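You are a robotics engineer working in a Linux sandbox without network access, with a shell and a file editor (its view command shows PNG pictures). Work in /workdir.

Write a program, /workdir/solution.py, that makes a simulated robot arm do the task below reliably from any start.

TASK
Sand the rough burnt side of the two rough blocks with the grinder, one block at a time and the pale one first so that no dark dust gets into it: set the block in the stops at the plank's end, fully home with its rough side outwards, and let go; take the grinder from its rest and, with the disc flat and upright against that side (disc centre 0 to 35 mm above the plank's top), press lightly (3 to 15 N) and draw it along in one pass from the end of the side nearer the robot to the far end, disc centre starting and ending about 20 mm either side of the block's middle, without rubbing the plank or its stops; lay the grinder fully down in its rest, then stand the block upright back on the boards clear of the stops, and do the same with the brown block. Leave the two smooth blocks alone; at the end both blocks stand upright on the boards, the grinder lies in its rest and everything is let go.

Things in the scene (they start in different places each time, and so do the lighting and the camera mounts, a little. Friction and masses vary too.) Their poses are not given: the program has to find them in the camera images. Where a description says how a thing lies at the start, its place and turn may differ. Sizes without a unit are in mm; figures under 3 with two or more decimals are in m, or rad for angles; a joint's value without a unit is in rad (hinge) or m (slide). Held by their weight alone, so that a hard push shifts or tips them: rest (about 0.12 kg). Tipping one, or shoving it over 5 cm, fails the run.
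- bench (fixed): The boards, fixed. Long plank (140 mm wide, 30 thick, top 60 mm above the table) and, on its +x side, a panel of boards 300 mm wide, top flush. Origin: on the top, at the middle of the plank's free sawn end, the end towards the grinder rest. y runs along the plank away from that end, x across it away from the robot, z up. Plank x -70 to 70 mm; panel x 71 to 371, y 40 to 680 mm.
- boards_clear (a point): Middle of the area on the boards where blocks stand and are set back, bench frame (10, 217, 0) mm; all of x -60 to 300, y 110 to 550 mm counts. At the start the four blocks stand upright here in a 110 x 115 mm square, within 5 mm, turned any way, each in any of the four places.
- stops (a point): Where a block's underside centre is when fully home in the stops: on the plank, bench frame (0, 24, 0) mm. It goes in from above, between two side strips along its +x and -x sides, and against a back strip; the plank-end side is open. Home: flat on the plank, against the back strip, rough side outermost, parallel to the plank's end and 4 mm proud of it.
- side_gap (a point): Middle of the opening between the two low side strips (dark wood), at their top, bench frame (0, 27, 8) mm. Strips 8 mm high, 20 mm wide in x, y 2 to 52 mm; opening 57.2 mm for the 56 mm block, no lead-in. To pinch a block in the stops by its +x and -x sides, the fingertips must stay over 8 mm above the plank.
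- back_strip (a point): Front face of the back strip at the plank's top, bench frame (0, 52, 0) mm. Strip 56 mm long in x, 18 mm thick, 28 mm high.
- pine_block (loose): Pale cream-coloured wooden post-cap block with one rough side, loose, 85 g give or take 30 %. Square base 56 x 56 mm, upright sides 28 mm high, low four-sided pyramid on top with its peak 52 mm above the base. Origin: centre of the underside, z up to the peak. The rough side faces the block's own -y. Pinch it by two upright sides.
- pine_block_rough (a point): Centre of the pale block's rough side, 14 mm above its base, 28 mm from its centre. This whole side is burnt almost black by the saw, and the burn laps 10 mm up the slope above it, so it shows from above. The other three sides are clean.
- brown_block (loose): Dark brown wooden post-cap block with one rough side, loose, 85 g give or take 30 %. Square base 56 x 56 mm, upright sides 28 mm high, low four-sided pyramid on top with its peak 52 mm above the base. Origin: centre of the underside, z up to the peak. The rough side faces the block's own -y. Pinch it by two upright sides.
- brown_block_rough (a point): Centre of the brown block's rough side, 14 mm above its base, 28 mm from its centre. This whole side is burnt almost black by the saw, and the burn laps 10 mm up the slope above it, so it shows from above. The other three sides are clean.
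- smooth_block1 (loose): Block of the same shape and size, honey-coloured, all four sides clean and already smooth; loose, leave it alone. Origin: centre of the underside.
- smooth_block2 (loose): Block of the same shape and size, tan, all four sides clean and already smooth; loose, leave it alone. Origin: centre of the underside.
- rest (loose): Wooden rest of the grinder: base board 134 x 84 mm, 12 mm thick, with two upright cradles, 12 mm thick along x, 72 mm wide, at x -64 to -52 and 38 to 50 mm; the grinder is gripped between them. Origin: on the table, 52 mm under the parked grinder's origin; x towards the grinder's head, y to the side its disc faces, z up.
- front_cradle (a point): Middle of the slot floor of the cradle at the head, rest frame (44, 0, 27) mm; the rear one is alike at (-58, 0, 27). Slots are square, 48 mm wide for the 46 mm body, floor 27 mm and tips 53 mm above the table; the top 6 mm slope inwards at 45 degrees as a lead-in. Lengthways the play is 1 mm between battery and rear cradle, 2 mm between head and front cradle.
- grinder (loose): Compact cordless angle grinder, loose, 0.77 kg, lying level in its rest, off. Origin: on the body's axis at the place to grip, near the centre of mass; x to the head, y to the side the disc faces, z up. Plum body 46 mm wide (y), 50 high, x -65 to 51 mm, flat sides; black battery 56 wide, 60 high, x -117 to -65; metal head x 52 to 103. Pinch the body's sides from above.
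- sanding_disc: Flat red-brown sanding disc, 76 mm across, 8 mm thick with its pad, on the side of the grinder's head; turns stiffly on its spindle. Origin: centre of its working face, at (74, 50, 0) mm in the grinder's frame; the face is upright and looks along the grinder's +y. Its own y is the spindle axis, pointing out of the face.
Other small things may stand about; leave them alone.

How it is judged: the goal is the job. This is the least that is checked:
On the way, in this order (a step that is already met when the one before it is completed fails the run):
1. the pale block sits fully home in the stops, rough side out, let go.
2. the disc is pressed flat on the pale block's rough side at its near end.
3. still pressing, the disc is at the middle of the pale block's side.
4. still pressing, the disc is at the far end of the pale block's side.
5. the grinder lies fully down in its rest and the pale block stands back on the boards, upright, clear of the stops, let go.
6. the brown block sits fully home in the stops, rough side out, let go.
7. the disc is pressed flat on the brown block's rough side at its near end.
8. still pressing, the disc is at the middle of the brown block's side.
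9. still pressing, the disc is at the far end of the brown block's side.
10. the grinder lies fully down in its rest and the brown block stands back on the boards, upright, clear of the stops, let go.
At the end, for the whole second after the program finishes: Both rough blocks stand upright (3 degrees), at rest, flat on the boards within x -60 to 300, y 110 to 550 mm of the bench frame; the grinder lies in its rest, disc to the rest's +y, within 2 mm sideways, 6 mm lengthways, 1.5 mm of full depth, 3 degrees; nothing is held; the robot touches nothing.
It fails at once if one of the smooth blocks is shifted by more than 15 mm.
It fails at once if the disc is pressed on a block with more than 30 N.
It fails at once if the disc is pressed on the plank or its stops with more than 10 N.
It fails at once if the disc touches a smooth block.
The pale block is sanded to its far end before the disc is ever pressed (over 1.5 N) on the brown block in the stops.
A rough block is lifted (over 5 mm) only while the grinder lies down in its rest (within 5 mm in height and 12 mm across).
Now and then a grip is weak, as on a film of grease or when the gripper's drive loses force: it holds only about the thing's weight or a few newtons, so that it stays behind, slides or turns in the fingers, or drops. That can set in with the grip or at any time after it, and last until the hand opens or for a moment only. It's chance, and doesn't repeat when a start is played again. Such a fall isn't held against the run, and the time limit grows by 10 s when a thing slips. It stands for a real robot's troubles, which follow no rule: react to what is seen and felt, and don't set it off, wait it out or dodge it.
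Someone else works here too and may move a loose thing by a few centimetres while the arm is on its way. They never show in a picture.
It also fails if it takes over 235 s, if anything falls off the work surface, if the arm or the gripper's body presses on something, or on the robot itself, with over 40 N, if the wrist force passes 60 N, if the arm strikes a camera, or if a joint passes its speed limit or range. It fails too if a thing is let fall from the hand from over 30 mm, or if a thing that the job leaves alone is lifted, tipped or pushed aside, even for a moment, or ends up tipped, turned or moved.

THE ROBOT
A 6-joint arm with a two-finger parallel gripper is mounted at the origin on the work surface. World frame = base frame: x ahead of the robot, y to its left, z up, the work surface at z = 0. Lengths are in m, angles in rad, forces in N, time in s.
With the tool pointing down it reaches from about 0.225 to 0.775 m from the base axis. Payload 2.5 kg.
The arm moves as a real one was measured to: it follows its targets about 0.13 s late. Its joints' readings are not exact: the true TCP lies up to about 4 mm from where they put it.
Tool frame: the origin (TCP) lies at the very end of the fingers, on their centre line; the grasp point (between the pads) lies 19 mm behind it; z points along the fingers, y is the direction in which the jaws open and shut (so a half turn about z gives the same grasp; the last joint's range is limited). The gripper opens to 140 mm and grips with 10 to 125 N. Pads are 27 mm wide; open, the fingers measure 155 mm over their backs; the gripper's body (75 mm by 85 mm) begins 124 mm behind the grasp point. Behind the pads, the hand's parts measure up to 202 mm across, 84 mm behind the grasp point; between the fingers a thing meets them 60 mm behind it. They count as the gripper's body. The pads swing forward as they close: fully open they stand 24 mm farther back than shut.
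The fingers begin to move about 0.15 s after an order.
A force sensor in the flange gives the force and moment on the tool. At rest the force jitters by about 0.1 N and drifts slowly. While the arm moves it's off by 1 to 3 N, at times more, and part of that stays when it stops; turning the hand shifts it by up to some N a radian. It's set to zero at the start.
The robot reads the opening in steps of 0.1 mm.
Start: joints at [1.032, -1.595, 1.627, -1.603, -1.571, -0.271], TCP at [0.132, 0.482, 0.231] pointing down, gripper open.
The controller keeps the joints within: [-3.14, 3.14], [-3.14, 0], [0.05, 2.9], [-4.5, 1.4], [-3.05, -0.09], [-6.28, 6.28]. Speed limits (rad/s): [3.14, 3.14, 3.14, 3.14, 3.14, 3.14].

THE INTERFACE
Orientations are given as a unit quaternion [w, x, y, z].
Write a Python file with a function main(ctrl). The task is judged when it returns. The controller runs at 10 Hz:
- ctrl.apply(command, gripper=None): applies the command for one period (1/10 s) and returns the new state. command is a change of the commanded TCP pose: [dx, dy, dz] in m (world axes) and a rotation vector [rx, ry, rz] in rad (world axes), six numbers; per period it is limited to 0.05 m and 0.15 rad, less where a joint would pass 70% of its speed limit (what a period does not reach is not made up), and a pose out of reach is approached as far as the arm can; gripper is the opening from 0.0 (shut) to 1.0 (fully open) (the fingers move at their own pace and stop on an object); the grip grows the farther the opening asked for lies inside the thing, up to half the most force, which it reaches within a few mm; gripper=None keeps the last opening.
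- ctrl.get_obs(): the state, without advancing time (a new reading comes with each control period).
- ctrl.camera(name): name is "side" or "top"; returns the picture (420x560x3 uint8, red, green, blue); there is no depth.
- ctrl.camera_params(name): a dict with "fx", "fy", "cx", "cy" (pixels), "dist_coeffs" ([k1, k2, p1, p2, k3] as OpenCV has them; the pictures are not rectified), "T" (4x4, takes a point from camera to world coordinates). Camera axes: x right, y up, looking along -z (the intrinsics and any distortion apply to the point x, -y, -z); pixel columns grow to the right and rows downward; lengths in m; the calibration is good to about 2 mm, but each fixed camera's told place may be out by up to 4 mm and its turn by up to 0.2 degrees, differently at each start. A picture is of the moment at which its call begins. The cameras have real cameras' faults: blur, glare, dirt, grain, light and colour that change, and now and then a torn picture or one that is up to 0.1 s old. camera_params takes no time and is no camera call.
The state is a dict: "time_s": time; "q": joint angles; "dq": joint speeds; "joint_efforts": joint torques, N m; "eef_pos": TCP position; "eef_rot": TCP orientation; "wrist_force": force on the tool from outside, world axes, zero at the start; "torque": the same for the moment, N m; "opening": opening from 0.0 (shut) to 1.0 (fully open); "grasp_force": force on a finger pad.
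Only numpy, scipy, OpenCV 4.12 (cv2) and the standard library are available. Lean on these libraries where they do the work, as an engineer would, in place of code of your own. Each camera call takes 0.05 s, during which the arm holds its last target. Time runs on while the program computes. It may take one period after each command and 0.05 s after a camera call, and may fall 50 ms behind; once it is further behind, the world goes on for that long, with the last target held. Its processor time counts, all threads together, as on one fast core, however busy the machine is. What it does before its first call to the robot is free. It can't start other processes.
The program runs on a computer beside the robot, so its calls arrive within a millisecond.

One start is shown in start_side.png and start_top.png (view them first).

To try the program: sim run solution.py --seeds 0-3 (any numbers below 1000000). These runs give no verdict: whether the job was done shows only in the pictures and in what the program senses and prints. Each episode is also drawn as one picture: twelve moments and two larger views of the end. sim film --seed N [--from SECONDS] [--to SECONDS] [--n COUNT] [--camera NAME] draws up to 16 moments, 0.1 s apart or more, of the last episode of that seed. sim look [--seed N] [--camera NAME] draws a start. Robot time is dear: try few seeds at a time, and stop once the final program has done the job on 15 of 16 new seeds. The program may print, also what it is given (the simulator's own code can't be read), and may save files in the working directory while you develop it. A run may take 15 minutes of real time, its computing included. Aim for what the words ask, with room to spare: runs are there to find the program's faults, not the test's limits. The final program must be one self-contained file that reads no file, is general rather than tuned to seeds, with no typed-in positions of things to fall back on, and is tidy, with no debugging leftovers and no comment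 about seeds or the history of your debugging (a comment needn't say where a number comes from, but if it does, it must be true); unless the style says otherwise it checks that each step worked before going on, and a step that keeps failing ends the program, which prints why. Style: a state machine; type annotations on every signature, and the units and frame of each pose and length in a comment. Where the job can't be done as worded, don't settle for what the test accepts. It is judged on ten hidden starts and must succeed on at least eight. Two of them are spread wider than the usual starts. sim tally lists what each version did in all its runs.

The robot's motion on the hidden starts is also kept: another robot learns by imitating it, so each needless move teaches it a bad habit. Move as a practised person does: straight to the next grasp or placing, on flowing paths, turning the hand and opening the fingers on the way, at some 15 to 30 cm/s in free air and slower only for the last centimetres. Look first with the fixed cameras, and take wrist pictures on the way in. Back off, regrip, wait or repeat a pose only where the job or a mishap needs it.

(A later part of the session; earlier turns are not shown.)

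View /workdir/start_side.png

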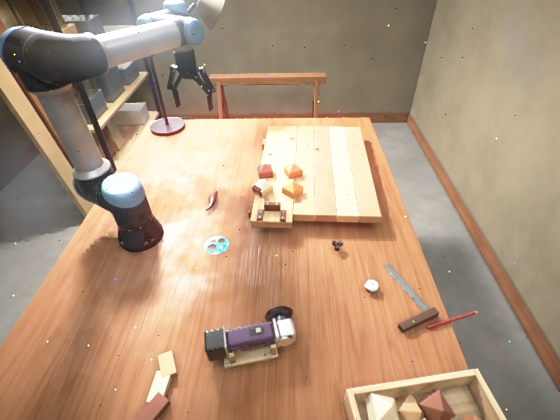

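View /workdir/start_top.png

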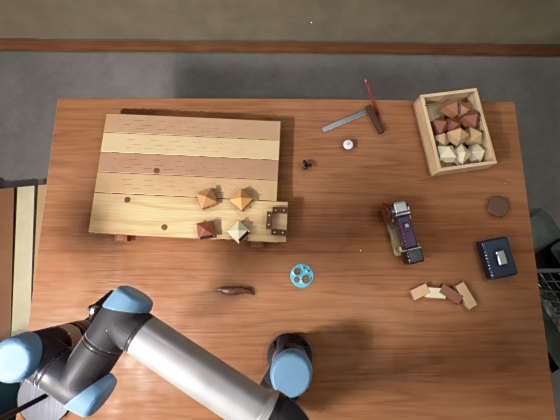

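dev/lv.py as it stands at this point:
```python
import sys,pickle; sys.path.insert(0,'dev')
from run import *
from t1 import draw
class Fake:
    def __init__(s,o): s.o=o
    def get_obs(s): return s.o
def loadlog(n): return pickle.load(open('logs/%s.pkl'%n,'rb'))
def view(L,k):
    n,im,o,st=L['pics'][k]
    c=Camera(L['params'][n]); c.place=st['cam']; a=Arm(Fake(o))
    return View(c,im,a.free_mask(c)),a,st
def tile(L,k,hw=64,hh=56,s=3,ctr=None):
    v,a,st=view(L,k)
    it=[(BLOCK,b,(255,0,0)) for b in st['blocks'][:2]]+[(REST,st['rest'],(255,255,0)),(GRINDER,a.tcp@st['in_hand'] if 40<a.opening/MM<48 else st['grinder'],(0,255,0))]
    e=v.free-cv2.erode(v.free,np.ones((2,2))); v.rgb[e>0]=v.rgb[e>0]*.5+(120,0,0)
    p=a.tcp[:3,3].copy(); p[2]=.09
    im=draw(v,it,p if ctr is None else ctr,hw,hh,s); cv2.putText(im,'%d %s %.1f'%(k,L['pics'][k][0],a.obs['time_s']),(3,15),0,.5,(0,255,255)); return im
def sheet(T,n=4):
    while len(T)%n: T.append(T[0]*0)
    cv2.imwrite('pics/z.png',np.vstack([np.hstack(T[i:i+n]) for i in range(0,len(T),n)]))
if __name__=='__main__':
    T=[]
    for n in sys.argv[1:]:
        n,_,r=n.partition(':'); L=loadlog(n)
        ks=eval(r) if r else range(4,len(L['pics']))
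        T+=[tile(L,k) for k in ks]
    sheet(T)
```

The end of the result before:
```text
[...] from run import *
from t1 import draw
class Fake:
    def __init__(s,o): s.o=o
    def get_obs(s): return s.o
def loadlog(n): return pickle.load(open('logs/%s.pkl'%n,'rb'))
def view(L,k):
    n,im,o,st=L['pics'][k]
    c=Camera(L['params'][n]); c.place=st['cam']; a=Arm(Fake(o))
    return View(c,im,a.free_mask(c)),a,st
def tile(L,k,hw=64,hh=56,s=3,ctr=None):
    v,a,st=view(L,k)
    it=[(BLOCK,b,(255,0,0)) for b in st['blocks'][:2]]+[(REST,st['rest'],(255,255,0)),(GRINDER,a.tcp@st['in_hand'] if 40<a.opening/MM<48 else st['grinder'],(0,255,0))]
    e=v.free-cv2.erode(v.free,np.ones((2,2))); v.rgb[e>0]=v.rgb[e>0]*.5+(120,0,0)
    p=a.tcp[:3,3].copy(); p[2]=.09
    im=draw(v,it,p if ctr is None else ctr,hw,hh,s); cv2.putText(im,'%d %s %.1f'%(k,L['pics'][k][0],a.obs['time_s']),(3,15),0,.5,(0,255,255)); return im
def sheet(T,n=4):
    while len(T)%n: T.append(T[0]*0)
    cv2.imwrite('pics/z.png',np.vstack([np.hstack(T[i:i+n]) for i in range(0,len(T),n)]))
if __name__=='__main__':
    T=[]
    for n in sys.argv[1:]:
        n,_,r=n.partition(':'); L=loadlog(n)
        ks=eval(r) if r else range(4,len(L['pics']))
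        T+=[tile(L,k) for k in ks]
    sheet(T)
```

```bash
cd /workdir && sed -n '655,682p' dev/body.py; cat dev/wrap.py; cat dev/t1.py | head -40; python3 - <<'E'
import sys; sys.path.insert(0,'dev')
from lv import *
L=loadlog('073593')
for k,p in enumerate(L['pics']): print(k,p[0],round(p[2]['time_s'],1))
print(L['pics'][0][3].keys())
E
```

```bash
cd /workdir && sim tally | tail -40; cat dev/out.txt | head -120
```

```text
    def pick_block(self) -> State:
        """Pinch the block; one that is not held fit for the stops is first stood on a free spot."""
        block = self.block

        def check() -> None:
            block.place = self.track(BLOCK, block.place, f"{block.name} block", self.others(block))

        standing = tilt(block.place) < DEG and abs(block.place[2, 3] - BOARDS_Z) < MM
        self.reach(self.block_grasp, check, gently=not standing)
        to_seat = standing and not block.sanded
        can_turn = apart(block.place, self.bench @ HOME) > 25 * MM  # between the strips the pads cannot square it
        block.place = self.take(BLOCK, block.place, BLOCK_WIDTH, BLOCK_SQUARE if to_seat and can_turn else STROKE)
        self.shaky = self.unsure = not standing
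        if standing:
            self.lift_off(LIFT if can_turn else 0.12, State.PICK_BLOCK)
        return State.SEAT_BLOCK if to_seat and abs(self.in_hand[1, 0]) > 0.9 else State.STAND_BLOCK

    def seat_block(self) -> State:
        """Tip the block into the stops, feel the far strip, level it, push it against the back strip, let go."""
        arm = self.arm
        across, along = self.bench[:3, 0], self.bench[:3, 1]
        # The cameras' error enters twice: in where the stops are and in where the block sits between the pads.
        short = 8 * MM + self.doubt * np.linalg.norm(along - self.block.place[:3, 1])  # m, to the back strip at first
        edge_z = 5 * MM  # m above the plank: the lower edge while it feels for the strip

        def tipped(gap: float, height: float) -> Array:
            """TCP pose (world) with the block's lower edge a gap (m) from the far strip and a height (m) up."""
            edge = self.bench @ pose(FAR_STRIP_X - gap, HOME[1, 3] - short, height)


import pickle, os, time
_main = main
_LOG = {'obs': [], 'pics': [], 'params': {}}
_job = [None]
def off(a, b):
    o = offset(a, b); R = a[:3, :3].T
    return np.r_[R @ o[:3] / MM, R @ o[3:] / DEG].round(1).tolist()
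_st = {'name': '', 'n': 0, 'count': {}, 'open': 0, 'op': 0}
def dbg(*a):
    if a[0] in State.__members__:
        _st['name'] = a[0]; _st['n'] = 0; _st['count'][a[0]] = _st['count'].get(a[0], 0) + 1
    print('  %.1f' % _LOG['obs'][-1][0]['time_s'] if _LOG['obs'] else '', *a)
def _name(): return '%06d' % int(abs(_LOG['params']['top']['T'][0, 3]) * 1e8 % 1e6)
def _faults(): return FAULTS.get(_name(), [])
class _P:
    def __init__(s, c): s.c = c
    def get_obs(s): return s.c.get_obs()
    def camera_params(s, n):
        p = s.c.camera_params(n); _LOG['params'][n] = p; return p
    def camera(s, n):
        im = s.c.camera(n)
        j = _job[0]
        _LOG['pics'].append((n, im, j.arm.obs, dict(bench=j.bench, grinder=j.grinder, rest=j.rest, blocks=[b.place for b in j.blocks], in_hand=j.in_hand, cam=j.cameras[n].place)))
        return im
    def apply(s, cmd, g=None):
        j = _job[0]; _st['n'] += 1
        for kind, st, cnt, n, arg in _faults():
            if (st, cnt, n) == (_st['name'], _st['count'].get(st), _st['n']):
                dbg('>>> INJECT', kind, arg)
                if kind == 'drop': _st['open'], _st['op'] = 3, j.arm.opening + .008
                if kind == 'loosen': _st['open'], _st['op'] = arg, j.arm.opening + (.0016 if j.held is GRINDER else .0035)
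                if kind == 'block': j.block.place = nudged(j.block.place, np.array(arg) * [MM, MM, MM, DEG, DEG, DEG])
                if kind == 'grinder': j.grinder = j.rest = nudged(j.rest, np.array(arg) * [MM, MM, MM, DEG, DEG, DEG])
                if kind == 'rest': j.rest = nudged(j.rest, np.array(arg) * [MM, MM, MM, DEG, DEG, DEG])
        if _st['open']:
            _st['open'] -= 1; g = _st['op'] / STROKE
        o = s.c.apply(cmd, g); _LOG['obs'].append((o, cmd, g)); return o
def main(ctrl):
    try:
        j = Job(_P(ctrl)); _job[0] = j; j.run()
    finally:
        name = '%06d' % int(abs(_LOG['params']['top']['T'][0, 3]) * 1e8 % 1e6)
        print('log', name)
        pickle.dump(_LOG, open('/workdir/logs/%s.pkl' % name, 'wb'))
import sys,pickle,time; sys.path.insert(0,'dev')
from vis import *
def load(i):
    d=pickle.load(open('data/c%03d.pkl'%i,'rb'))
    return [View(Camera(d[c+'_p']),np.mean(d[c][:3],0),np.ones((420,560),np.float32)) for c in ('top','side')]
def draw(v,items,ctr,hw,hh,s=4):
    c=v.camera.project(ctr).astype(int); x0,y0=c[0]-hw,c[1]-hh
    M=np.float32([[s,0,-s*x0],[0,s,-s*y0]])
    im=cv2.warpAffine(np.clip(v.rgb,0,255).astype(np.uint8)[...,::-1].copy(),M,(2*hw*s,2*hh*s),flags=cv2.INTER_CUBIC)
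    for sh,p,col in items:
        for u in v.camera.project(sh.edges(p,v.camera.eye)[0]):
            cv2.circle(im,tuple(np.rint((u-[x0,y0])*s).astype(int).tolist()),1,col,-1)
    return im
if __name__=='__main__':
  out=[];res={}
  for i in range(24):
    t=time.process_time(); V=load(i); t0=time.process_time()
    cs=[pose(x,y,BOARDS_Z) for x in np.arange(.33,.72,.12) for y in np.arange(-.18,.25,.12)]
    c=search(V,PLANK_END,cs,np.arange(-20,21,8)*DEG,.06,.005,6)
    c=[refine(V,PLANK_END,p) for p in c]; sc=[score(V,PLANK_END,p)[0] for p in c]
    b=refine(V,BENCH,refine(V,BENCH,c[np.argmax(sc)]))
    bs=[refine([v],BENCH,b) for v in V]
    t1=time.process_time()
    mid=(bs[0][:3,3]+bs[1][:3,3])/2
    for v,p in zip(V,bs): v.camera.place[:3,3]+=mid-p[:3,3]
    b[:3,3]=mid; b=refine(V,BENCH,b)
    cs=[b@pose(x,y) for x in np.arange(-.02,.33,.11) for y in np.arange(.14,.55,.11)]
    c=search(V,BLOCK,cs,np.arange(0,90,11.25)*DEG,.056,.004,8)
    c=[refine(V,BLOCK,p) for p in c]; s2=np.array([score(V,BLOCK,p)[0] for p in c])
    t2=time.process_time()
    cs=[pose(x,y,PARKED_Z) for x in np.arange(.33,.72,.12) for y in np.arange(-.45,-.05,.12)]
    g=search(V,GRINDER,cs,np.arange(-24,25,6)*DEG,.06,.005,4)
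    g=[refine(V,GRINDER,p) for p in g]; s3=np.array([score(V,GRINDER,p)[0] for p in g]); g=g[s3.argmax()]
    gs=[refine([v],GRINDER,g) for v in V]
    t3=time.process_time()
    print(i,np.round([t0-t,t1-t0,t2-t1,t3-t2],2),'bench',b[:2,3].round(3),round(yaw_of(b)/DEG,1),np.round(sorted(sc)[::-1][:2],2),(offset(*bs)[[0,1,5]]/[MM,MM,DEG]).round(1),'blk',s2.round(2),'gr',g[:2,3].round(3),round(yaw_of(g)/DEG,1),s3.max().round(2),(offset(*gs)[[0,1,5]]/[MM,MM,DEG]).round(1))
    it=[(BENCH,b,(0,255,0)),(GRINDER,g,(0,255,0)),(REST,g@pose(z=-PARKED_Z),(255,255,0))]+[(BLOCK,c[k],(255,0,0)) for k in np.argsort(-s2)[:4]]
    res[i]=(b,g,[c[k] for k in np.argsort(-s2)[:4]],[v.camera.place for v in V])
    out.append(np.hstack([draw(V[0],it,carry(b,np.array([.04,.13,0])),60,45),draw(V[1],it,carry(b,np.array([.04,.1,0])),45,45),draw(V[0],it,g[:3,3],30,45),draw(V[1],it,g[:3,3],55,45)]))
  pickle.dump(res,open('dev/res.pkl','wb'))
0 top 0.0
1 side 0.0
2 top 0.0
3 side 0.0
4 side 3.5
5 side 24.4
6 side 26.4
7 side 27.9
8 top 32.1
9 side 32.1
10 side 33.9
11 side 38.4
12 side 43.8
13 side 50.1
14 top 52.8
15 side 52.8
16 top 52.8
17 side 52.8
18 side 56.5
19 side 58.4
20 side 60.0
21 top 64.0
22 side 64.0
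23 side 65.9
24 side 70.4
25 top 75.8
26 side 75.8
dict_keys(['bench', 'grinder', 'rest', 'blocks', 'in_hand', 'cam'])
```

```text
version 1, dev/cap.py: 2 runs, on seeds 0-1; peak wrist force 0 N, highest fall 0 mm, largest shift of a thing to be left alone 0 mm
version 2, dev/cap.py: 22 runs, on seeds 2-23; peak wrist force 0 N, highest fall 0 mm, largest shift of a thing to be left alone 0 mm
version 3, dev/probe.py: 1 runs, on seeds 2; peak wrist force 11 N, highest fall 0 mm, largest shift of a thing to be left alone 262 mm
version 4, dev/run.py: 2 runs, on seeds 0-1; peak wrist force 26 N, highest fall 0 mm, largest shift of a thing to be left alone 0 mm
version 5, dev/run.py: 4 runs, on seeds 0-3; peak wrist force 26 N, highest fall 0 mm, largest shift of a thing to be left alone 0 mm
version 6, dev/run.py: 8 runs, on seeds 4-11; peak wrist force 35 N, highest fall 0 mm, largest shift of a thing to be left alone 0 mm
version 7, dev/run.py: 4 runs, on seeds 1,5-6,11; peak wrist force 23 N, highest fall 0 mm, largest shift of a thing to be left alone 0 mm
version 8, dev/run.py: 4 runs, on seeds 0-2,5; peak wrist force 14 N, highest fall 50 mm, largest shift of a thing to be left alone 0 mm
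version 9, dev/run.py: 4 runs, on seeds 3-4,7-8; peak wrist force 24 N, highest fall 46 mm, largest shift of a thing to be left alone 2 mm
version 10, dev/run.py: 8 runs, on seeds 100-107; peak wrist force 26 N, highest fall 0 mm, largest shift of a thing to be left alone 0 mm
version 11, dev/run.py: 4 runs, on seeds 100,103,105,108; peak wrist force 16 N, highest fall 0 mm, largest shift of a thing to be left alone 206 mm
The program as it stands hasn't run.
seed 103: ran (77.23 s, 1.48 s of it while the program computed)
  peaks (forces smoothed over 0.04 s; joint_speed as a share of its limit): {'wrist_N': 12.43, 'joint_speed': 0.54}
  printed:
     SURVEY
     burn pale [ 0.21  0.01  0.48 -0.01]
     burn brown [0.03 0.   0.   0.13]
     PICK_BLOCK
      3.5 follow 0.52 0.51 1.0 [2.1, 1.2, 0.0, 0.0, 0.0, 0.9] 
      6.1 s  PICK_BLOCK: it slid between the pads as it was lifted
      6.1 PICK_BLOCK
      7.3 SEAT_BLOCK
      11.4 strip 6.1 4.3 2.0
      13.1 back -8.3 20.7 7.8
      13.4 plank [0.6, -0.3, -1.7, 0.1, 0.1, 0.0] 1.8 0.1
     13.4 s  SEAT_BLOCK: the block is not flat and square in the stops
      13.4 RECOVER
      13.4 STAND_BLOCK
      16.5 stood [0.1, -0.2, -1.7, 0.0, 0.0, -0.0] 10.8
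      16.8 PICK_BLOCK
      18.1 SEAT_BLOCK
      20.5 strip -0.2 2.9 0.1
      21.2 back -8.2 8.0 4.8
      22.2 plank [0.6, -0.5, -0.2, -0.9, 0.1, 0.0] -3.0 -0.12
      22.5 PICK_GRINDER
      24.4 follow 0.53 0.53 0.89 [0.2, -4.3, 0.0, 0.0, 0.0, -1.0] 
      26.4 lift 22 0.25 0.38
      26.4 SAND
      27.9 align 0.49 [-0.3, 8.6, -0.0, 0.0, 0.0, 0.0]
      27.9 in hand False [0.49] [-0.6, 0.0, -0.1, -0.0, 0.8, -0.0] 0.49 [-0.6, 0.0, -0.1, -0.0, 0.8, -0.0]
      28.9 face 1.0 7.1
      32.1 pass [10.2, 9.4, 9.3, 9.3, 9.2, 9.1, 8.7, 8.4, 8.3, 8.2, 8.0, 8.1, 8.0, 8.0, 7.9, 8.0, 7.8, 7.8, 7.8, 7.8, 7.8, 7.7, 7.7, 7.7, 7.7, 7.8, 7.7, 7.6, 7.7, 7.7, 7.8, 7.9] 1.1
      32.1 in hand False [0.53] [-0.4, 0.0, -0.7, -0.0, 0.7, 0.0] 0.53 [-0.4, 0.0, -0.7, -0.0, 0.7, 0.0]
     32.1 s  pale block sanded with 7.6 to 9.3 N
      32.1 follow 0.42 0.42 0.82 [-1.1, -2.2, -0.0, 0.0, -0.0, 0.8] 
      32.1 follow 0.21 0.22 0.5 [1.1, 3.4, 0.0, 0.0, 0.0, -2.3] 
      32.1 follow 0.49 0.48 0.82 [-0.2, 0.3, 0.0, 0.0, 0.0, -0.0] 
      32.1 follow 0.26 0.25 0.52 [0.1, -0.8, 0.0, 0.0, 0.0, -0.0] 
      32.1 PARK_GRINDER
      33.9 in hand False [0.47] [0.4, 0.0, -1.1, 0.0, 0.1, 0.0] 0.48 [0.3, 0.0, -2.3, 0.0, 0.8, 0.0]
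      36.3 parked [-0.0, 0.0, -0.1, 0.0, -0.0, -0.0] 13.0
      36.6 PICK_BLOCK
      38.4 follow 0.47 0.43 0.98 [0.6, -2.5, 0.0, 0.0, 0.0, 1.5] 
      40.4 STAND_BLOCK
      42.4 stood [-0.0, 0.0, -0.1, -0.0, -0.0, -0.0] 8.5
      42.7 PICK_BLOCK
      43.8 follow 0.41 0.43 1.0 [0.9, 0.3, 0.0, 0.0, 0.0, 2.0] 
      45.8 SEAT_BLOCK
      47.9 strip 0.1 2.9 1.7
      49.3 back -1.4 10.1 3.8
      49.8 plank [-0.5, -0.0, -0.2, 0.0, -0.0, 0.0] 1.3 0.02
      50.1 side check True
      50.1 LOOK_AGAIN
      52.8 follow 0.57 0.57 1.0 [-0.4, 0.4, 0.0, -0.0, 0.0, -0.0] 
      52.8 follow 0.62 0.62 1.0 [0.4, -1.7, 0.0, 0.0, -0.0, -0.4] 
      52.8 follow 0.62 0.62 1.0 [-0.0, 0.0, 0.0, 0.0, 0.0, -0.5] 
      52.8 follow 0.54 0.54 1.0 [0.1, 0.1, 0.0, 0.0, 0.0, 0.3] 
      52.8 found block 0.43 [0.6, 23.6, 0.0, 0.0, 0.0, 0.2] 0
      52.8 burn brown [ 0.1  -0.    0.    0.08]
      52.8 PICK_GRINDER
      56.5 follow 0.53 0.54 0.9 [-0.3, -1.8, -0.0, -0.0, -0.0, -0.5] 
      58.4 lift 22 0.28 0.45
      58.4 SAND
      60.0 in hand False [0.51] [-0.7, -0.0, -0.5, -0.0, 0.7, -0.0] 0.51 [-0.6, 0.0, -1.2, 0.0, 0.3, 0.0]
      60.8 face -0.3 1.9
      64.0 pass [5.9, 7.1, 7.4, 7.4, 7.4, 7.5, 7.4, 7.5, 7.6, 7.7, 7.7, 7.8, 7.8, 7.9, 7.7, 7.8, 7.8, 7.8, 7.9, 7.9, 7.8, 7.8, 7.8, 7.8, 7.8, 7.8, 7.8, 7.8, 7.8, 7.8, 7.8, 7.8] 1.4
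      64.0 in hand False [0.54] [-0.5, -0.0, -0.5, -0.0, 0.4, -0.0] 0.54 [-0.5, -0.0, -0.5, -0.0, 0.4, -0.0]
     64.0 s  brown block sanded with 7.4 to 7.9 N
      64.0 follow 0.41 0.42 0.82 [-1.1, -2.1, -0.0, -0.0, -0.0, 0.9] 
      64.0 follow 0.53 0.53 0.86 [0.6, -1.4, 0.0, 0.0, -0.0, -0.7] 
      64.0 follow 0.49 0.49 0.81 [-0.1, 0.2, 0.0, 0.0, 0.0, -0.0] 
      64.0 follow 0.25 0.24 0.52 [0.3, -0.9, 0.0, 0.0, 0.0, -0.3] 
      64.0 PARK_GRINDER
      65.9 in hand False [0.49] [0.1, 0.0, -1.6, -0.0, 0.1, -0.0] 0.49 [0.1, -0.0, -2.1, 0.0, 0.4, -0.0]
      68.3 parked [-0.1, -0.1, 0.1, 0.0, -0.0, -0.0] 12.5
      68.6 PICK_BLOCK
      70.4 follow 0.5 0.49 1.0 [-0.4, -3.3, 0.0, 0.0, 0.0, 3.0] 
      72.4 STAND_BLOCK
      74.6 stood [0.0, 0.1, -0.3, -0.0, -0.0, -0.0] 7.8
      74.9 CHECK_END
     75.8 s  done: both blocks stand on the boards and the grinder lies in its rest
    log 073593
seed 105: ran (64.81 s, 1.16 s of it while the program computed)
  peaks (forces smoothed over 0.04 s; joint_speed as a share of its limit): {'wrist_N': 14.24, 'joint_speed': 0.49}
  printed:
     SURVEY
     burn pale [ 1.08  0.04  0.   -0.02]
     burn brown [0.1  0.21 0.01 0.01]
     PICK_BLOCK
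      3.4 follow 0.43 0.42 1.0 [1.2, 4.2, 0.0, 0.0, 0.0, 3.3] 
      5.3 SEAT_BLOCK
      7.9 strip 1.5 7.2 2.5
      9.4 back -0.4 11.7 4.5
      10.0 plank [-0.5, 0.1, -0.0, -0.0, -0.1, 0.0] 0.4 0.02
      10.3 PICK_GRINDER
      12.2 follow 0.43 0.43 0.93 [0.0, 0.3, 0.0, 0.0, 0.0, -0.3] 
     14.7 s  PICK_GRINDER: it slid between the pads as it was lifted
      14.7 PICK_GRINDER
      15.9 lift 22 0.19 0.42
      15.9 SAND
      17.1 align 0.43 [1.4, 4.4, -0.0, 0.0, 0.0, 0.0]
      17.1 in hand False [0.44] [1.3, 0.0, -0.4, 0.0, 0.5, -0.0] 0.44 [1.3, 0.0, -0.4, 0.0, 0.5, 0.0]
      18.7 face 4.5 6.2
      21.9 pass [9.4, 9.0, 8.8, 8.8, 8.8, 8.8, 8.6, 8.4, 8.3, 8.3, 8.3, 8.3, 8.1, 8.3, 8.2, 8.2, 8.1, 8.0, 7.9, 7.9, 7.9, 7.9, 7.9, 7.9, 7.8, 7.8, 7.8, 7.8, 7.8, 7.8, 7.8, 7.9] 1.0
      21.9 in hand False [0.46] [0.4, -0.0, -1.3, -0.0, 0.9, 0.0] 0.46 [0.4, -0.0, -1.3, -0.0, 0.9, 0.0]
     21.9 s  pale block sanded with 7.8 to 8.8 N
      21.9 follow 0.24 0.25 0.51 [-0.3, -3.1, -0.0, 0.0, 0.0, -0.0] 
      21.9 follow 0.52 0.52 1.0 [0.1, 0.0, 0.0, 0.0, 0.0, -0.1] 
      21.9 follow 0.26 0.25 0.52 [0.3, -0.4, 0.0, 0.0, 0.0, 1.1] 
      21.9 follow 0.47 0.47 1.0 [-0.0, -0.0, 0.0, 0.0, 0.0, -0.0] 
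      21.9 PARK_GRINDER
      23.2 in hand False [0.44] [1.0, 0.0, -1.5, -0.0, -0.1, 0.0] 0.44 [1.0, 0.0, -1.5, -0.0, -0.1, -0.0]
      25.6 parked [-0.1, -0.1, 0.1, 0.0, -0.0, 0.0] 14.2
      25.9 PICK_BLOCK
      27.7 follow 0.29 0.29 1.0 [-54.9, -21.2, 0.0, 0.0, 0.0, 5.6] 
     30.1 s  PICK_BLOCK: it slid between the pads as it was lifted
      30.1 PICK_BLOCK
      31.4 STAND_BLOCK
      33.6 stood [0.0, 0.1, -0.3, -0.0, -0.0, -0.0] 7.9
      34.0 PICK_BLOCK
      35.0 follow 0.49 0.45 1.0 [-2.3, 2.0, 0.0, 0.0, 0.0, 0.6]
```

```bash
cd /workdir && grep -E "^seed|peaks|burn|mm" dev/out.txt; ls -t pics | head; python3 - <<'E'
import sys; sys.path.insert(0,'dev')
from lv import *
T=[]
for n in ('073593','458242','651220','630787'):
    L=loadlog(n); st=L['pics'][4][3]
    ctr=np.mean([b[:3,3] for b in st['blocks']],0)
    for k in (0,1):
        v,a,_=view(L,k); v.camera.place=[p for p in L['pics'] if p[0]==L['pics'][k][0]][-1][3]['cam']
        v=View(Camera(L['params'][L['pics'][k][0]]),np.mean([L['pics'][k][1],L['pics'][k+2][1]],0),v.free)
        im=draw(v,[],ctr,48,44,5)
        for i,b in enumerate(st['blocks']):
            u=(v.camera.project(b[:3,3]+[0,0,.05])-v.camera.project(ctr).astype(int)+[48,44])*5
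            cv2.putText(im,'PBss'[i],tuple(u.astype(int).tolist()),0,.6,(0,255,0),2)
        T.append(im)
sheet(T,4)
E
```

View /workdir/pics/z.png

```text
seed 103: ran (77.23 s, 1.48 s of it while the program computed)
  peaks (forces smoothed over 0.04 s; joint_speed as a share of its limit): {'wrist_N': 12.43, 'joint_speed': 0.54}
     burn pale [ 0.21  0.01  0.48 -0.01]
     burn brown [0.03 0.   0.   0.13]
      52.8 burn brown [ 0.1  -0.    0.    0.08]
seed 105: ran (64.81 s, 1.16 s of it while the program computed)
  peaks (forces smoothed over 0.04 s; joint_speed as a share of its limit): {'wrist_N': 14.24, 'joint_speed': 0.49}
     burn pale [ 1.08  0.04  0.   -0.02]
     burn brown [0.1  0.21 0.01 0.01]
seed 100: ran (60.29 s, 0.99 s of it while the program computed)
  peaks (forces smoothed over 0.04 s; joint_speed as a share of its limit): {'wrist_N': 15.67, 'joint_speed': 0.49}
     burn pale [ 2.37  0.06  0.04 -0.01]
     burn brown [0.08 0.01 0.01 1.72]
seed 108: ran (63.67 s, 0.77 s of it while the program computed)
  peaks (forces smoothed over 0.04 s; joint_speed as a share of its limit): {'wrist_N': 11.96, 'joint_speed': 0.55}
     burn pale [ 0.24  0.02 -0.03  2.37]
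     burn brown [1.12 0.02 0.05 0.08]
z.png
film_63_108.png
film_63_105.png
film_63_103.png
film_63_100.png
film_59_107.png
film_59_106.png
film_59_105.png
film_59_104.png
film_59_103.png
```

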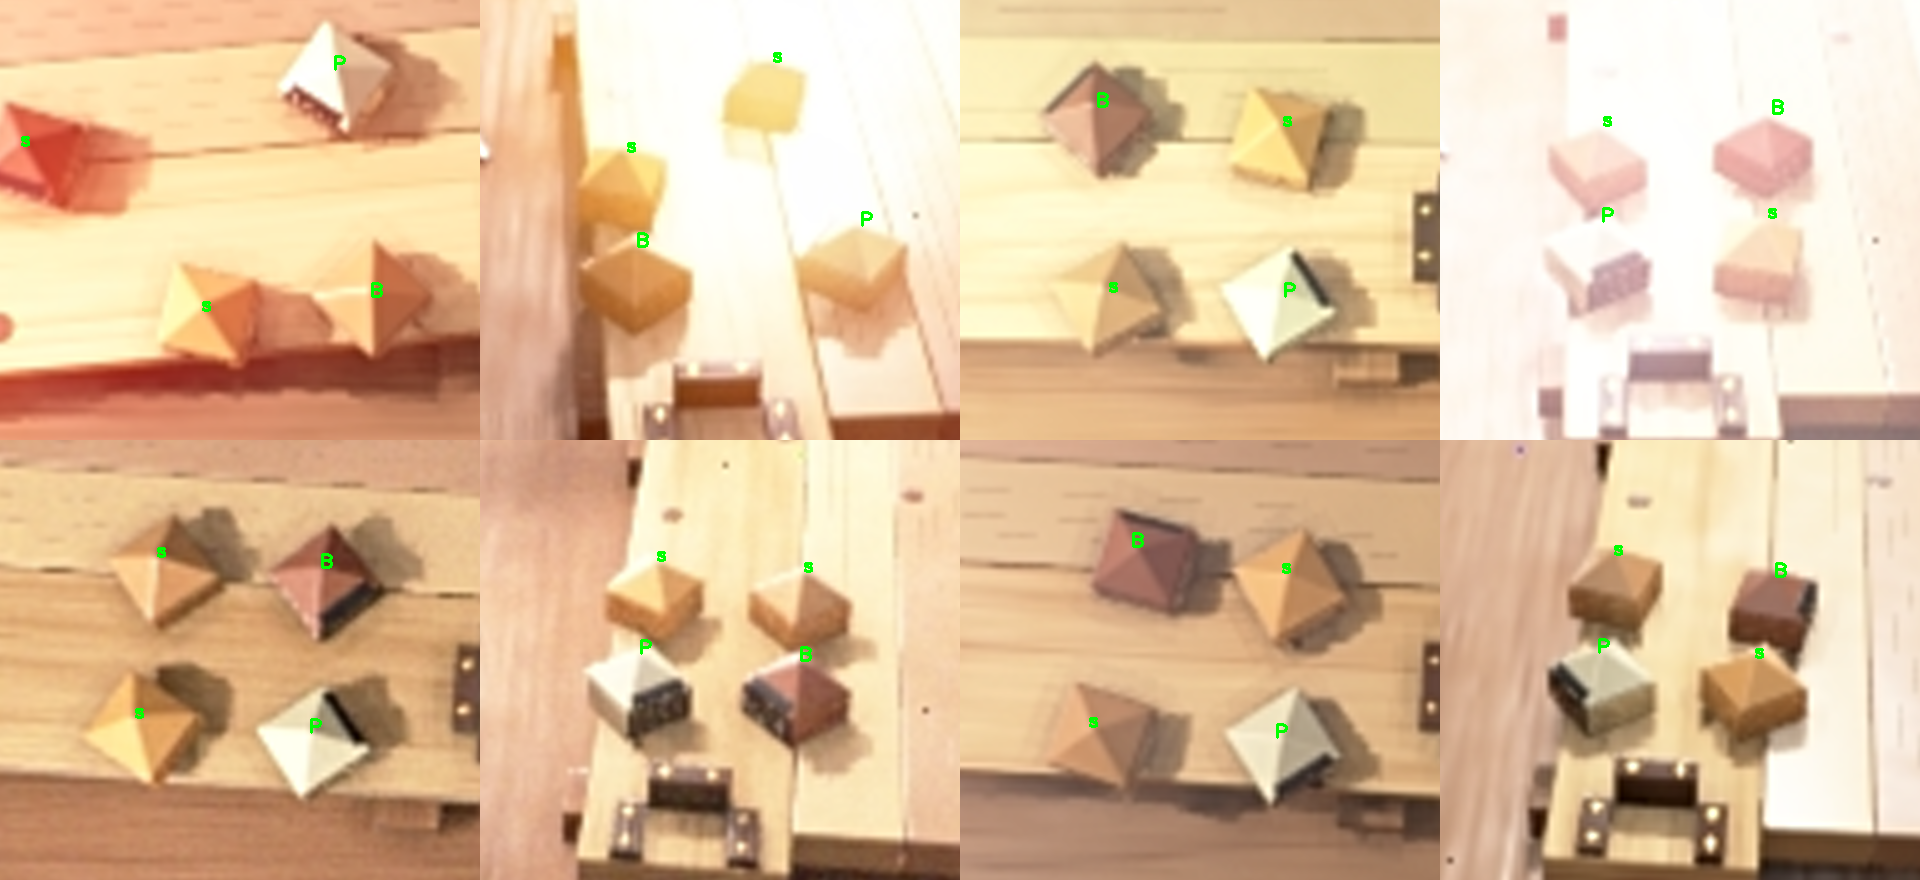

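```bash
cd /workdir && cat dev/cap.py; ls data | wc -l; ls logs; time sim run dev/cap.py --seeds 300-359 | grep -c ran; ls data | wc -l
```

```text
import numpy as np, cv2, pickle, time, os
def main(ctrl):
    o=ctrl.get_obs()
    d={'obs':o}
    for c in ('top','side'):
        d[c+'_p']=ctrl.camera_params(c)
        d[c]=[]
    for i in range(5):
        for c in ('top','side'):
            d[c].append(ctrl.camera(c))
    n=len(os.listdir('/workdir/data'))
    pickle.dump(d,open('/workdir/data/c%03d.pkl'%n,'wb'))
24
020209.pkl
052598.pkl
073593.pkl
117191.pkl
148459.pkl
346453.pkl
359172.pkl
364560.pkl
458242.pkl
555151.pkl
555845.pkl
614262.pkl
630787.pkl
651220.pkl
733952.pkl
749179.pkl
753980.pkl
782508.pkl
858726.pkl
864423.pkl
944080.pkl
60
84

real	2m38.676s
user	0m0.022s
sys	0m0.025s
```

```bash
cd /workdir && cat > dev/sv.py <<'E'
import sys,pickle,glob,time; sys.path.insert(0,'dev')
src=open('dev/vis.py').read()+open('dev/body.py').read()
def dbg(*a): pass
exec(compile(src,'src','exec'))
class Fake:
    def __init__(s,d): s.d=d; s.n={'top':0,'side':0}
    def get_obs(s): return s.d['obs']
    def camera_params(s,n): return s.d[n+'_p']
    def camera(s,n):
        s.n[n]+=1; return s.d[n][(s.n[n]-1)%len(s.d[n])]
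def starts():
    for f in sorted(glob.glob('data/c*.pkl')): yield f[-8:-4],pickle.load(open(f,'rb'))
    for n in ('073593','359172','364560','458242','555151','614262','630787','651220','733952','753980','858726','864423'):
        L=pickle.load(open('logs/%s.pkl'%n,'rb'))
        yield n,dict(obs=L['pics'][0][2],top_p=L['params']['top'],side_p=L['params']['side'],top=[L['pics'][0][1],L['pics'][2][1]],side=[L['pics'][1][1],L['pics'][3][1]])
def draw(v,items,ctr,hw,hh,s=4):
    c=v.camera.project(ctr).astype(int); x0,y0=c[0]-hw,c[1]-hh
    M=np.float32([[s,0,-s*x0],[0,s,-s*y0]])
    im=cv2.warpAffine(np.clip(v.rgb,0,255).astype(np.uint8)[...,::-1].copy(),M,(2*hw*s,2*hh*s),flags=cv2.INTER_CUBIC)
    for sh,p,col in items:
        for u in v.camera.project(sh.edges(p,v.camera.eye)[0]):
            cv2.circle(im,tuple(np.rint((u-[x0,y0])*s).astype(int).tolist()),1,col,-1)
    return im
if __name__=='__main__':
    res={}
    for n,d in starts():
        j=Job(Fake(d))
        try: j.survey()
        except Mishap as m: print(n,'MISHAP',m); continue
        V=j.first_views
        res[n]=dict(bench=j.bench,rest=j.rest,blocks=[b.place for b in j.blocks],cams=[v.camera.place for v in V])
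        B=[np.array([burn(V,s) for s in sides(b.place)]) for b in j.blocks]
        loc=carry(np.linalg.inv(j.bench),np.array([b.place[:3,3] for b in j.blocks]))/MM
        print(n,'sc',score(V,PLANK_END,j.bench).round(2),score(V,PARKED,j.rest).round(2),np.array([score(V,BLOCK,b.place)[0] for b in j.blocks]).round(2),'burnmargin',np.round([np.diff(np.sort(b))[-1] for b in B],2),'span',np.ptp(loc,axis=0)[:2].round(),'bench',j.bench[:2,3].round(2),round(yaw_of(j.bench)/DEG),'rest',round(apart(j.bench,j.rest),2),round(yaw_of(j.rest)/DEG))
    pickle.dump(res,open('dev/res2.pkl','wb'))
E
time python3 dev/sv.py
```

```text
c000 sc [0.6] [0.57] [0.48 0.49 0.59 0.56] burnmargin [1.65 0.72 0.01 0.04] span [112. 119.] bench [ 0.55 -0.02] -5 rest 0.27 7
c001 sc [0.65] [0.52] [0.53 0.57 0.53 0.46] burnmargin [1.52 0.39 0.03 0.01] span [113. 118.] bench [ 0.53 -0.09] 5 rest 0.12 -3
c002 sc [0.66] [0.53] [0.48 0.6  0.55 0.52] burnmargin [0.29 0.77 0.33 0.06] span [170. 173.] bench [0.46 0.01] 1 rest 0.29 -10
c003 sc [0.67] [0.52] [0.47 0.53 0.56 0.51] burnmargin [1.43 0.48 0.04 0.01] span [110. 188.] bench [ 0.48 -0.03] -2 rest 0.33 -13
c004 sc [0.62] [0.53] [0.51 0.43 0.58 0.54] burnmargin [0.75 0.72 0.02 0.02] span [159. 124.] bench [ 0.52 -0.01] -5 rest 0.17 -13
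c005 sc [0.52] [0.47] [0.61 0.58 0.62 0.58] burnmargin [0.95 0.75 0.02 0.04] span [115. 154.] bench [ 0.55 -0.01] -5 rest 0.36 -9
c006 sc [0.69] [0.49] [0.57 0.54 0.54 0.5 ] burnmargin [0.86 0.65 0.05 0.01] span [150. 109.] bench [ 0.53 -0.  ] -1 rest 0.17 -5
c007 sc [0.65] [0.51] [0.42 0.52 0.54 0.52] burnmargin [0.45 1.02 0.01 0.02] span [179. 153.] bench [ 0.48 -0.12] 3 rest 0.09 12
c008 sc [0.65] [0.54] [0.47 0.58 0.54 0.52] burnmargin [1.22 0.99 0.16 0.01] span [149. 122.] bench [0.51 0.01] 3 rest 0.28 -3
c009 sc [0.58] [0.53] [0.45 0.63 0.59 0.57] burnmargin [1.56 0.23 0.06 0.19] span [202. 148.] bench [0.43 0.09] -3 rest 0.33 9
c010 sc [0.61] [0.52] [0.47 0.53 0.49 0.4 ] burnmargin [0.67 0.35 0.01 0.03] span [141. 162.] bench [ 0.53 -0.  ] -5 rest 0.33 -10
c011 sc [0.61] [0.48] [0.63 0.45 0.57 0.51] burnmargin [2.41 0.93 0.06 0.02] span [115. 119.] bench [0.45 0.08] -4 rest 0.41 -11
c012 sc [0.61] [0.51] [0.51 0.47 0.62 0.49] burnmargin [0.56 0.83 0.05 0.08] span [108. 156.] bench [ 0.56 -0.02] -4 rest 0.37 9
c013 sc [0.61] [0.51] [0.43 0.54 0.51 0.51] burnmargin [0.8  1.21 0.05 0.01] span [185. 119.] bench [ 0.54 -0.01] -3 rest 0.31 -15
c014 sc [0.61] [0.53] [0.5  0.46 0.52 0.51] burnmargin [1.25 0.68 0.06 0.05] span [173. 112.] bench [0.44 0.03] -2 rest 0.44 10
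c015 sc [0.62] [0.52] [0.59 0.44 0.56 0.46] burnmargin [0.44 0.84 0.08 0.  ] span [109. 116.] bench [0.55 0.01] -5 rest 0.39 -4
c016 sc [0.67] [0.53] [0.61 0.63 0.55 0.54] burnmargin [2.09 0.31 0.02 0.06] span [234. 113.] bench [ 0.49 -0.11] 4 rest 0.16 6
c017 sc [0.66] [0.5] [0.54 0.55 0.53 0.48] burnmargin [1.7  0.43 0.06 0.04] span [194. 151.] bench [0.5  0.01] -1 rest 0.34 3
c018 sc [0.67] [0.55] [0.53 0.61 0.64 0.62] burnmargin [2.42 1.43 0.   0.05] span [184. 185.] bench [ 0.55 -0.04] 0 rest 0.33 14
c019 sc [0.59] [0.46] [0.6  0.52 0.65 0.46] burnmargin [1.89 0.69 0.01 0.4 ] span [161. 116.] bench [0.55 0.  ] -5 rest 0.27 -11
c020 sc [0.63] [0.51] [0.51 0.6  0.63 0.63] burnmargin [2.26 1.08 0.08 0.05] span [119. 115.] bench [0.54 0.02] -5 rest 0.23 0
c021 sc [0.57] [0.51] [0.43 0.56 0.59 0.54] burnmargin [1.81 1.26 0.01 0.02] span [130. 111.] bench [0.54 0.01] -5 rest 0.25 2
c022 sc [0.69] [0.54] [0.57 0.6  0.58 0.53] burnmargin [0.77 1.54 0.02 0.04] span [110. 117.] bench [ 0.57 -0.02] 2 rest 0.17 10
c023 sc [0.64] [0.53] [0.5  0.63 0.59 0.57] burnmargin [0.78 1.19 0.02 0.03] span [178. 137.] bench [ 0.55 -0.  ] -5 rest 0.32 -8
c024 sc [0.59] [0.51] [0.41 0.5  0.53 0.46] burnmargin [1.44 0.86 0.   0.18] span [190. 115.] bench [0.47 0.07] 5 rest 0.41 -13
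c025 sc [0.67] [0.55] [0.43 0.62 0.64 0.58] burnmargin [0.37 1.45 0.04 0.07] span [185. 218.] bench [0.42 0.05] -3 rest 0.43 9
c026 sc [0.61] [0.52] [0.58 0.65 0.58 0.56] burnmargin [1.98 1.43 0.11 0.05] span [129. 147.] bench [0.46 0.09] 1 rest 0.48 5
c027 sc [0.65] [0.54] [0.41 0.61 0.56 0.55] burnmargin [0.51 1.16 0.02 0.05] span [113. 110.] bench [ 0.52 -0.03] -3 rest 0.25 5
c028 sc [0.58] [0.55] [0.52 0.58 0.64 0.5 ] burnmargin [1.99 1.09 0.04 0.02] span [227. 120.] bench [0.45 0.07] 0 rest 0.36 1
c029 sc [0.57] [0.52] [0.52 0.64 0.54 0.52] burnmargin [1.2  0.91 0.04 0.03] span [109. 176.] bench [0.51 0.07] 2 rest 0.38 -15
c030 sc [0.64] [0.51] [0.49 0.58 0.58 0.54] burnmargin [1.88 0.84 0.05 0.03] span [123. 115.] bench [ 0.56 -0.04] 4 rest 0.28 -14
c031 sc [0.62] [0.56] [0.56 0.49 0.5  0.47] burnmargin [1.74 0.49 0.28 0.24] span [153. 119.] bench [0.49 0.01] 5 rest 0.39 9
c032 sc [0.63] [0.55] [0.57 0.55 0.62 0.59] burnmargin [0.75 1.52 0.02 0.01] span [107. 119.] bench [0.44 0.05] 0 rest 0.45 8
c033 sc [0.62] [0.55] [0.54 0.62 0.6  0.48] burnmargin [1.17 0.54 0.01 0.  ] span [149. 117.] bench [0.56 0.07] 1 rest 0.41 -5
c034 sc [0.64] [0.52] [0.51 0.49 0.56 0.49] burnmargin [0.77 0.58 0.04 0.02] span [113. 113.] bench [0.53 0.01] 2 rest 0.29 5
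c035 sc [0.7] [0.53] [0.57 0.55 0.62 0.58] burnmargin [1.91 0.76 0.02 0.07] span [111. 122.] bench [ 0.55 -0.08] 2 rest 0.21 -12
c036 sc [0.66] [0.52] [0.53 0.65 0.56 0.45] burnmargin [0.5  1.62 0.24 0.03] span [115. 135.] bench [ 0.45 -0.07] 1 rest 0.13 -7
c037 sc [0.58] [0.52] [0.51 0.54 0.63 0.58] burnmargin [2.25 0.98 0.14 0.05] span [130. 147.] bench [ 0.54 -0.01] -5 rest 0.33 2
c038 sc [0.66] [0.51] [0.45 0.52 0.61 0.58] burnmargin [1.52 0.97 0.05 0.04] span [221. 114.] bench [0.47 0.1 ] -1 rest 0.31 5
c039 sc [0.62] [0.53] [0.54 0.57 0.68 0.53] burnmargin [1.1  0.48 0.02 0.01] span [204. 118.] bench [0.45 0.1 ] 2 rest 0.43 7
c040 sc [0.59] [0.48] [0.5  0.56 0.55 0.54] burnmargin [0.71 0.94 0.02 0.07] span [178. 111.] bench [0.47 0.09] 3 rest 0.3 -5
c041 sc [0.73] [0.5] [0.46 0.6  0.62 0.45] burnmargin [0.41 1.55 0.12 0.01] span [204. 112.] bench [ 0.5  -0.06] 0 rest 0.14 11
c042 sc [0.58] [0.56] [0.59 0.69 0.6  0.56] burnmargin [0.48 1.4  0.01 0.06] span [120. 120.] bench [0.56 0.01] -4 rest 0.37 0
c043 sc [0.5] [0.53] [0.46 0.48 0.59 0.54] burnmargin [2.   0.4  0.06 0.  ] span [179. 137.] bench [0.5 0.1] -3 rest 0.35 5
c044 sc [0.56] [0.52] [0.53 0.56 0.59 0.58] burnmargin [0.75 0.45 0.02 0.04] span [134. 118.] bench [0.48 0.09] 2 rest 0.49 9
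c045 sc [0.65] [0.52] [0.46 0.54 0.62 0.52] burnmargin [0.54 1.18 0.2  0.01] span [211. 117.] bench [ 0.5  -0.03] 3 rest 0.2 -9
c046 sc [0.64] [0.56] [0.59 0.57 0.57 0.59] burnmargin [0.58 1.42 0.15 0.01] span [192. 117.] bench [ 0.48 -0.1 ] -3 rest 0.25 0
c047 sc [0.61] [0.55] [0.49 0.61 0.65 0.62] burnmargin [0.54 1.13 0.03 0.07] span [114. 226.] bench [ 0.45 -0.01] 3 rest 0.2 13
c048 sc [0.65] [0.55] [0.61 0.55 0.52 0.53] burnmargin [2.49 1.11 0.28 0.07] span [116. 118.] bench [0.5  0.01] 2 rest 0.42 -3
c049 sc [0.62] [0.57] [0.45 0.6  0.61 0.52] burnmargin [0.73 0.41 0.05 0.04] span [160. 137.] bench [0.48 0.02] -2 rest 0.32 8
c050 sc [0.72] [0.53] [0.56 0.56 0.56 0.56] burnmargin [1.88 0.59 0.04 0.01] span [185. 153.] bench [ 0.48 -0.05] 5 rest 0.28 2
c051 sc [0.62] [0.55] [0.48 0.54 0.52 0.52] burnmargin [0.68 1.54 0.05 0.29] span [116. 206.] bench [ 0.54 -0.02] -4 rest 0.37 4
c052 sc [0.63] [0.53] [0.43 0.55 0.63 0.56] burnmargin [1.29 0.97 0.05 0.  ] span [112. 145.] bench [0.55 0.09] 2 rest 0.38 11
c053 sc [0.6] [0.5] [0.41 0.5  0.5  0.49] burnmargin [0.97 0.72 0.11 0.09] span [189. 139.] bench [ 0.47 -0.1 ] -3 rest 0.15 -10
c054 sc [0.64] [0.56] [0.54 0.57 0.59 0.54] burnmargin [2.08 1.25 0.02 0.22] span [155. 218.] bench [ 0.55 -0.12] 6 rest 0.21 12
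c055 sc [0.65] [0.52] [0.5  0.59 0.55 0.49] burnmargin [1.89 1.11 0.04 0.03] span [111. 118.] bench [ 0.49 -0.06] -2 rest 0.28 6
c056 sc [0.6] [0.48] [0.48 0.54 0.47 0.47] burnmargin [0.8  0.24 0.25 0.01] span [134. 122.] bench [0.53 0.11] 2 rest 0.35 -8
c057 sc [0.67] [0.52] [0.45 0.49 0.57 0.48] burnmargin [0.77 0.44 0.09 0.05] span [191. 125.] bench [0.52 0.08] 3 rest 0.35 2
c058 sc [0.66] [0.57] [0.53 0.62 0.52 0.47] burnmargin [0.69 0.68 0.02 0.04] span [115. 160.] bench [ 0.46 -0.12] -2 rest 0.1 14
c059 sc [0.66] [0.54] [0.54 0.57 0.6  0.59] burnmargin [2.04 1.01 0.07 0.04] span [106. 117.] bench [ 0.51 -0.11] -1 rest 0.14 -2
c060 sc [0.6] [0.5] [0.63 0.48 0.55 0.46] burnmargin [0.99 1.19 0.02 0.04] span [112. 180.] bench [ 0.56 -0.02] -5 rest 0.21 -13
c061 sc [0.65] [0.52] [0.53 0.57 0.5  0.5 ] burnmargin [0.68 0.27 0.05 0.01] span [187. 164.] bench [ 0.54 -0.11] 5 rest 0.19 11
c062 sc [0.66] [0.49] [0.45 0.56 0.55 0.52] burnmargin [0.91 1.19 0.1  0.  ] span [116. 113.] bench [0.51 0.03] 1 rest 0.42 -12
c063 sc [0.63] [0.53] [0.5  0.57 0.62 0.62] burnmargin [2.08 1.14 0.02 0.01] span [113. 117.] bench [0.53 0.14] 4 rest 0.36 1
c064 sc [0.66] [0.5] [0.55 0.54 0.51 0.51] burnmargin [1.58 1.07 0.05 0.01] span [204. 207.] bench [ 0.44 -0.06] 2 rest 0.28 -13
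c065 sc [0.61] [0.52] [0.57 0.43 0.41 0.37] burnmargin [1.05 1.24 0.02 0.03] span [114. 118.] bench [ 0.55 -0.01] 5 rest 0.37 12
c066 sc [0.63] [0.51] [0.51 0.6  0.62 0.62] burnmargin [1.94 1.54 0.03 0.01] span [115. 119.] bench [ 0.55 -0.01] -4 rest 0.22 -14
c067 sc [0.63] [0.53] [0.51 0.5  0.63 0.62] burnmargin [1.42 0.41 0.06 0.04] span [126. 116.] bench [ 0.55 -0.03] -5 rest 0.34 -8
c068 sc [0.67] [0.53] [0.57 0.61 0.6  0.56] burnmargin [0.8  0.2  0.08 0.16] span [176. 117.] bench [ 0.49 -0.  ] -1 rest 0.23 -8
c069 sc [0.65] [0.51] [0.47 0.56 0.62 0.59] burnmargin [2.34 1.38 0.01 0.14] span [167. 131.] bench [ 0.46 -0.07] -3 rest 0.11 6
c070 sc [0.58] [0.51] [0.49 0.44 0.49 0.44] burnmargin [1.68 0.7  0.25 0.31] span [137. 121.] bench [0.52 0.03] -5 rest 0.32 12
c071 sc [0.66] [0.45] [0.44 0.52 0.54 0.45] burnmargin [0.61 0.53 0.24 0.1 ] span [115. 115.] bench [ 0.48 -0.07] -3 rest 0.09 -10
c072 sc [0.66] [0.52] [0.52 0.62 0.62 0.58] burnmargin [1.34 0.56 0.01 0.04] span [183. 151.] bench [0.44 0.08] 1 rest 0.4 9
c073 sc [0.66] [0.55] [0.5  0.52 0.57 0.48] burnmargin [1.27 1.59 0.1  0.06] span [147. 145.] bench [ 0.49 -0.1 ] -3 rest 0.13 11
c074 sc [0.6] [0.48] [0.52 0.51 0.56 0.54] burnmargin [1.07 1.65 0.03 0.  ] span [113. 118.] bench [0.49 0.04] 2 rest 0.37 -14
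c075 sc [0.64] [0.57] [0.49 0.6  0.63 0.56] burnmargin [0.42 0.86 0.03 0.06] span [139. 230.] bench [ 0.55 -0.1 ] 1 rest 0.2 7
c076 sc [0.64] [0.49] [0.56 0.61 0.56 0.53] burnmargin [0.53 1.31 0.07 0.27] span [149. 149.] bench [0.55 0.1 ] 2 rest 0.32 5
c077 sc [0.63] [0.57] [0.47 0.57 0.61 0.57] burnmargin [0.32 0.53 0.07 0.07] span [206. 192.] bench [ 0.49 -0.14] 3 rest 0.23 12
c078 sc [0.64] [0.52] [0.54 0.61 0.64 0.53] burnmargin [0.71 0.54 0.03 0.19] span [212. 117.] bench [0.42 0.  ] 0 rest 0.34 -12
c079 sc [0.52] [0.53] [0.37 0.5  0.54 0.46] burnmargin [0.74 0.48 0.06 0.  ] span [171. 116.] bench [0.54 0.04] 5 rest 0.37 5
c080 sc [0.64] [0.52] [0.41 0.58 0.57 0.45] burnmargin [0.12 1.35 0.01 0.01] span [164. 120.] bench [ 0.43 -0.  ] -2 rest 0.32 -12
c081 sc [0.59] [0.5] [0.48 0.42 0.53 0.49] burnmargin [0.25 0.37 0.02 0.03] span [115. 117.] bench [0.54 0.04] 6 rest 0.35 -9
c082 sc [0.63] [0.52] [0.53 0.64 0.54 0.51] burnmargin [2.22 0.58 0.56 0.04] span [169. 118.] bench [ 0.52 -0.04] 5 rest 0.19 -2
c083 sc [0.67] [0.52] [0.51 0.53 0.59 0.49] burnmargin [0.5  1.23 0.01 0.02] span [196. 122.] bench [ 0.49 -0.12] 2 rest 0.27 2
073593 sc [0.72] [0.55] [0.47 0.43 0.62 0.56] burnmargin [0.27 0.1  0.17 0.01] span [156. 223.] bench [ 0.57 -0.07] 4 rest 0.26 5
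359172 sc [0.7] [0.57] [0.56 0.58 0.58 0.48] burnmargin [2.12 0.42 0.03 0.01] span [201. 127.] bench [0.51 0.01] 3 rest 0.39 14
364560 sc [0.54] [0.53] [0.44 0.53 0.54 0.54] burnmargin [1.81 1.42 0.18 0.05] span [109. 116.] bench [0.55 0.  ] -4 rest 0.3 -3
458242 sc [0.66] [0.52] [0.51 0.53 0.52 0.49] burnmargin [1.05 0.1  0.01 0.04] span [129. 127.] bench [ 0.56 -0.06] 0 rest 0.14 1
555151 sc [0.6] [0.55] [0.47 0.66 0.54 0.48] burnmargin [2.01 1.17 0.09 0.29] span [112. 122.] bench [ 0.53 -0.02] 1 rest 0.33 -4
614262 sc [0.61] [0.51] [0.51 0.47 0.62 0.49] burnmargin [0.56 0.83 0.05 0.08] span [108. 156.] bench [ 0.56 -0.02] -4 rest 0.37 9
630787 sc [0.69] [0.53] [0.51 0.61 0.58 0.56] burnmargin [2.13 1.03 0.02 0.13] span [120. 120.] bench [ 0.49 -0.03] -2 rest 0.24 11
651220 sc [0.64] [0.49] [0.52 0.54 0.51 0.48] burnmargin [2.31 1.64 0.04 0.01] span [113. 116.] bench [ 0.55 -0.01] -5 rest 0.23 11
733952 sc [0.64] [0.53] [0.51 0.53 0.55 0.47] burnmargin [2.08 1.34 0.03 0.01] span [177. 144.] bench [0.55 0.01] -1 rest 0.26 -8
753980 sc [0.61] [0.52] [0.47 0.53 0.49 0.4 ] burnmargin [0.67 0.35 0.01 0.03] span [141. 162.] bench [ 0.53 -0.  ] -5 rest 0.33 -10
858726 sc [0.65] [0.51] [0.42 0.52 0.54 0.52] burnmargin [0.45 1.02 0.01 0.02] span [179. 153.] bench [ 0.48 -0.12] 3 rest 0.09 12
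864423 sc [0.6] [0.55] [0.44 0.62 0.46 0.48] burnmargin [0.43 0.91 0.16 0.15] span [124. 215.] bench [ 0.43 -0.05] -2 rest 0.31 2

real	3m15.258s
user	11m26.936s
sys	0m0.646s
```

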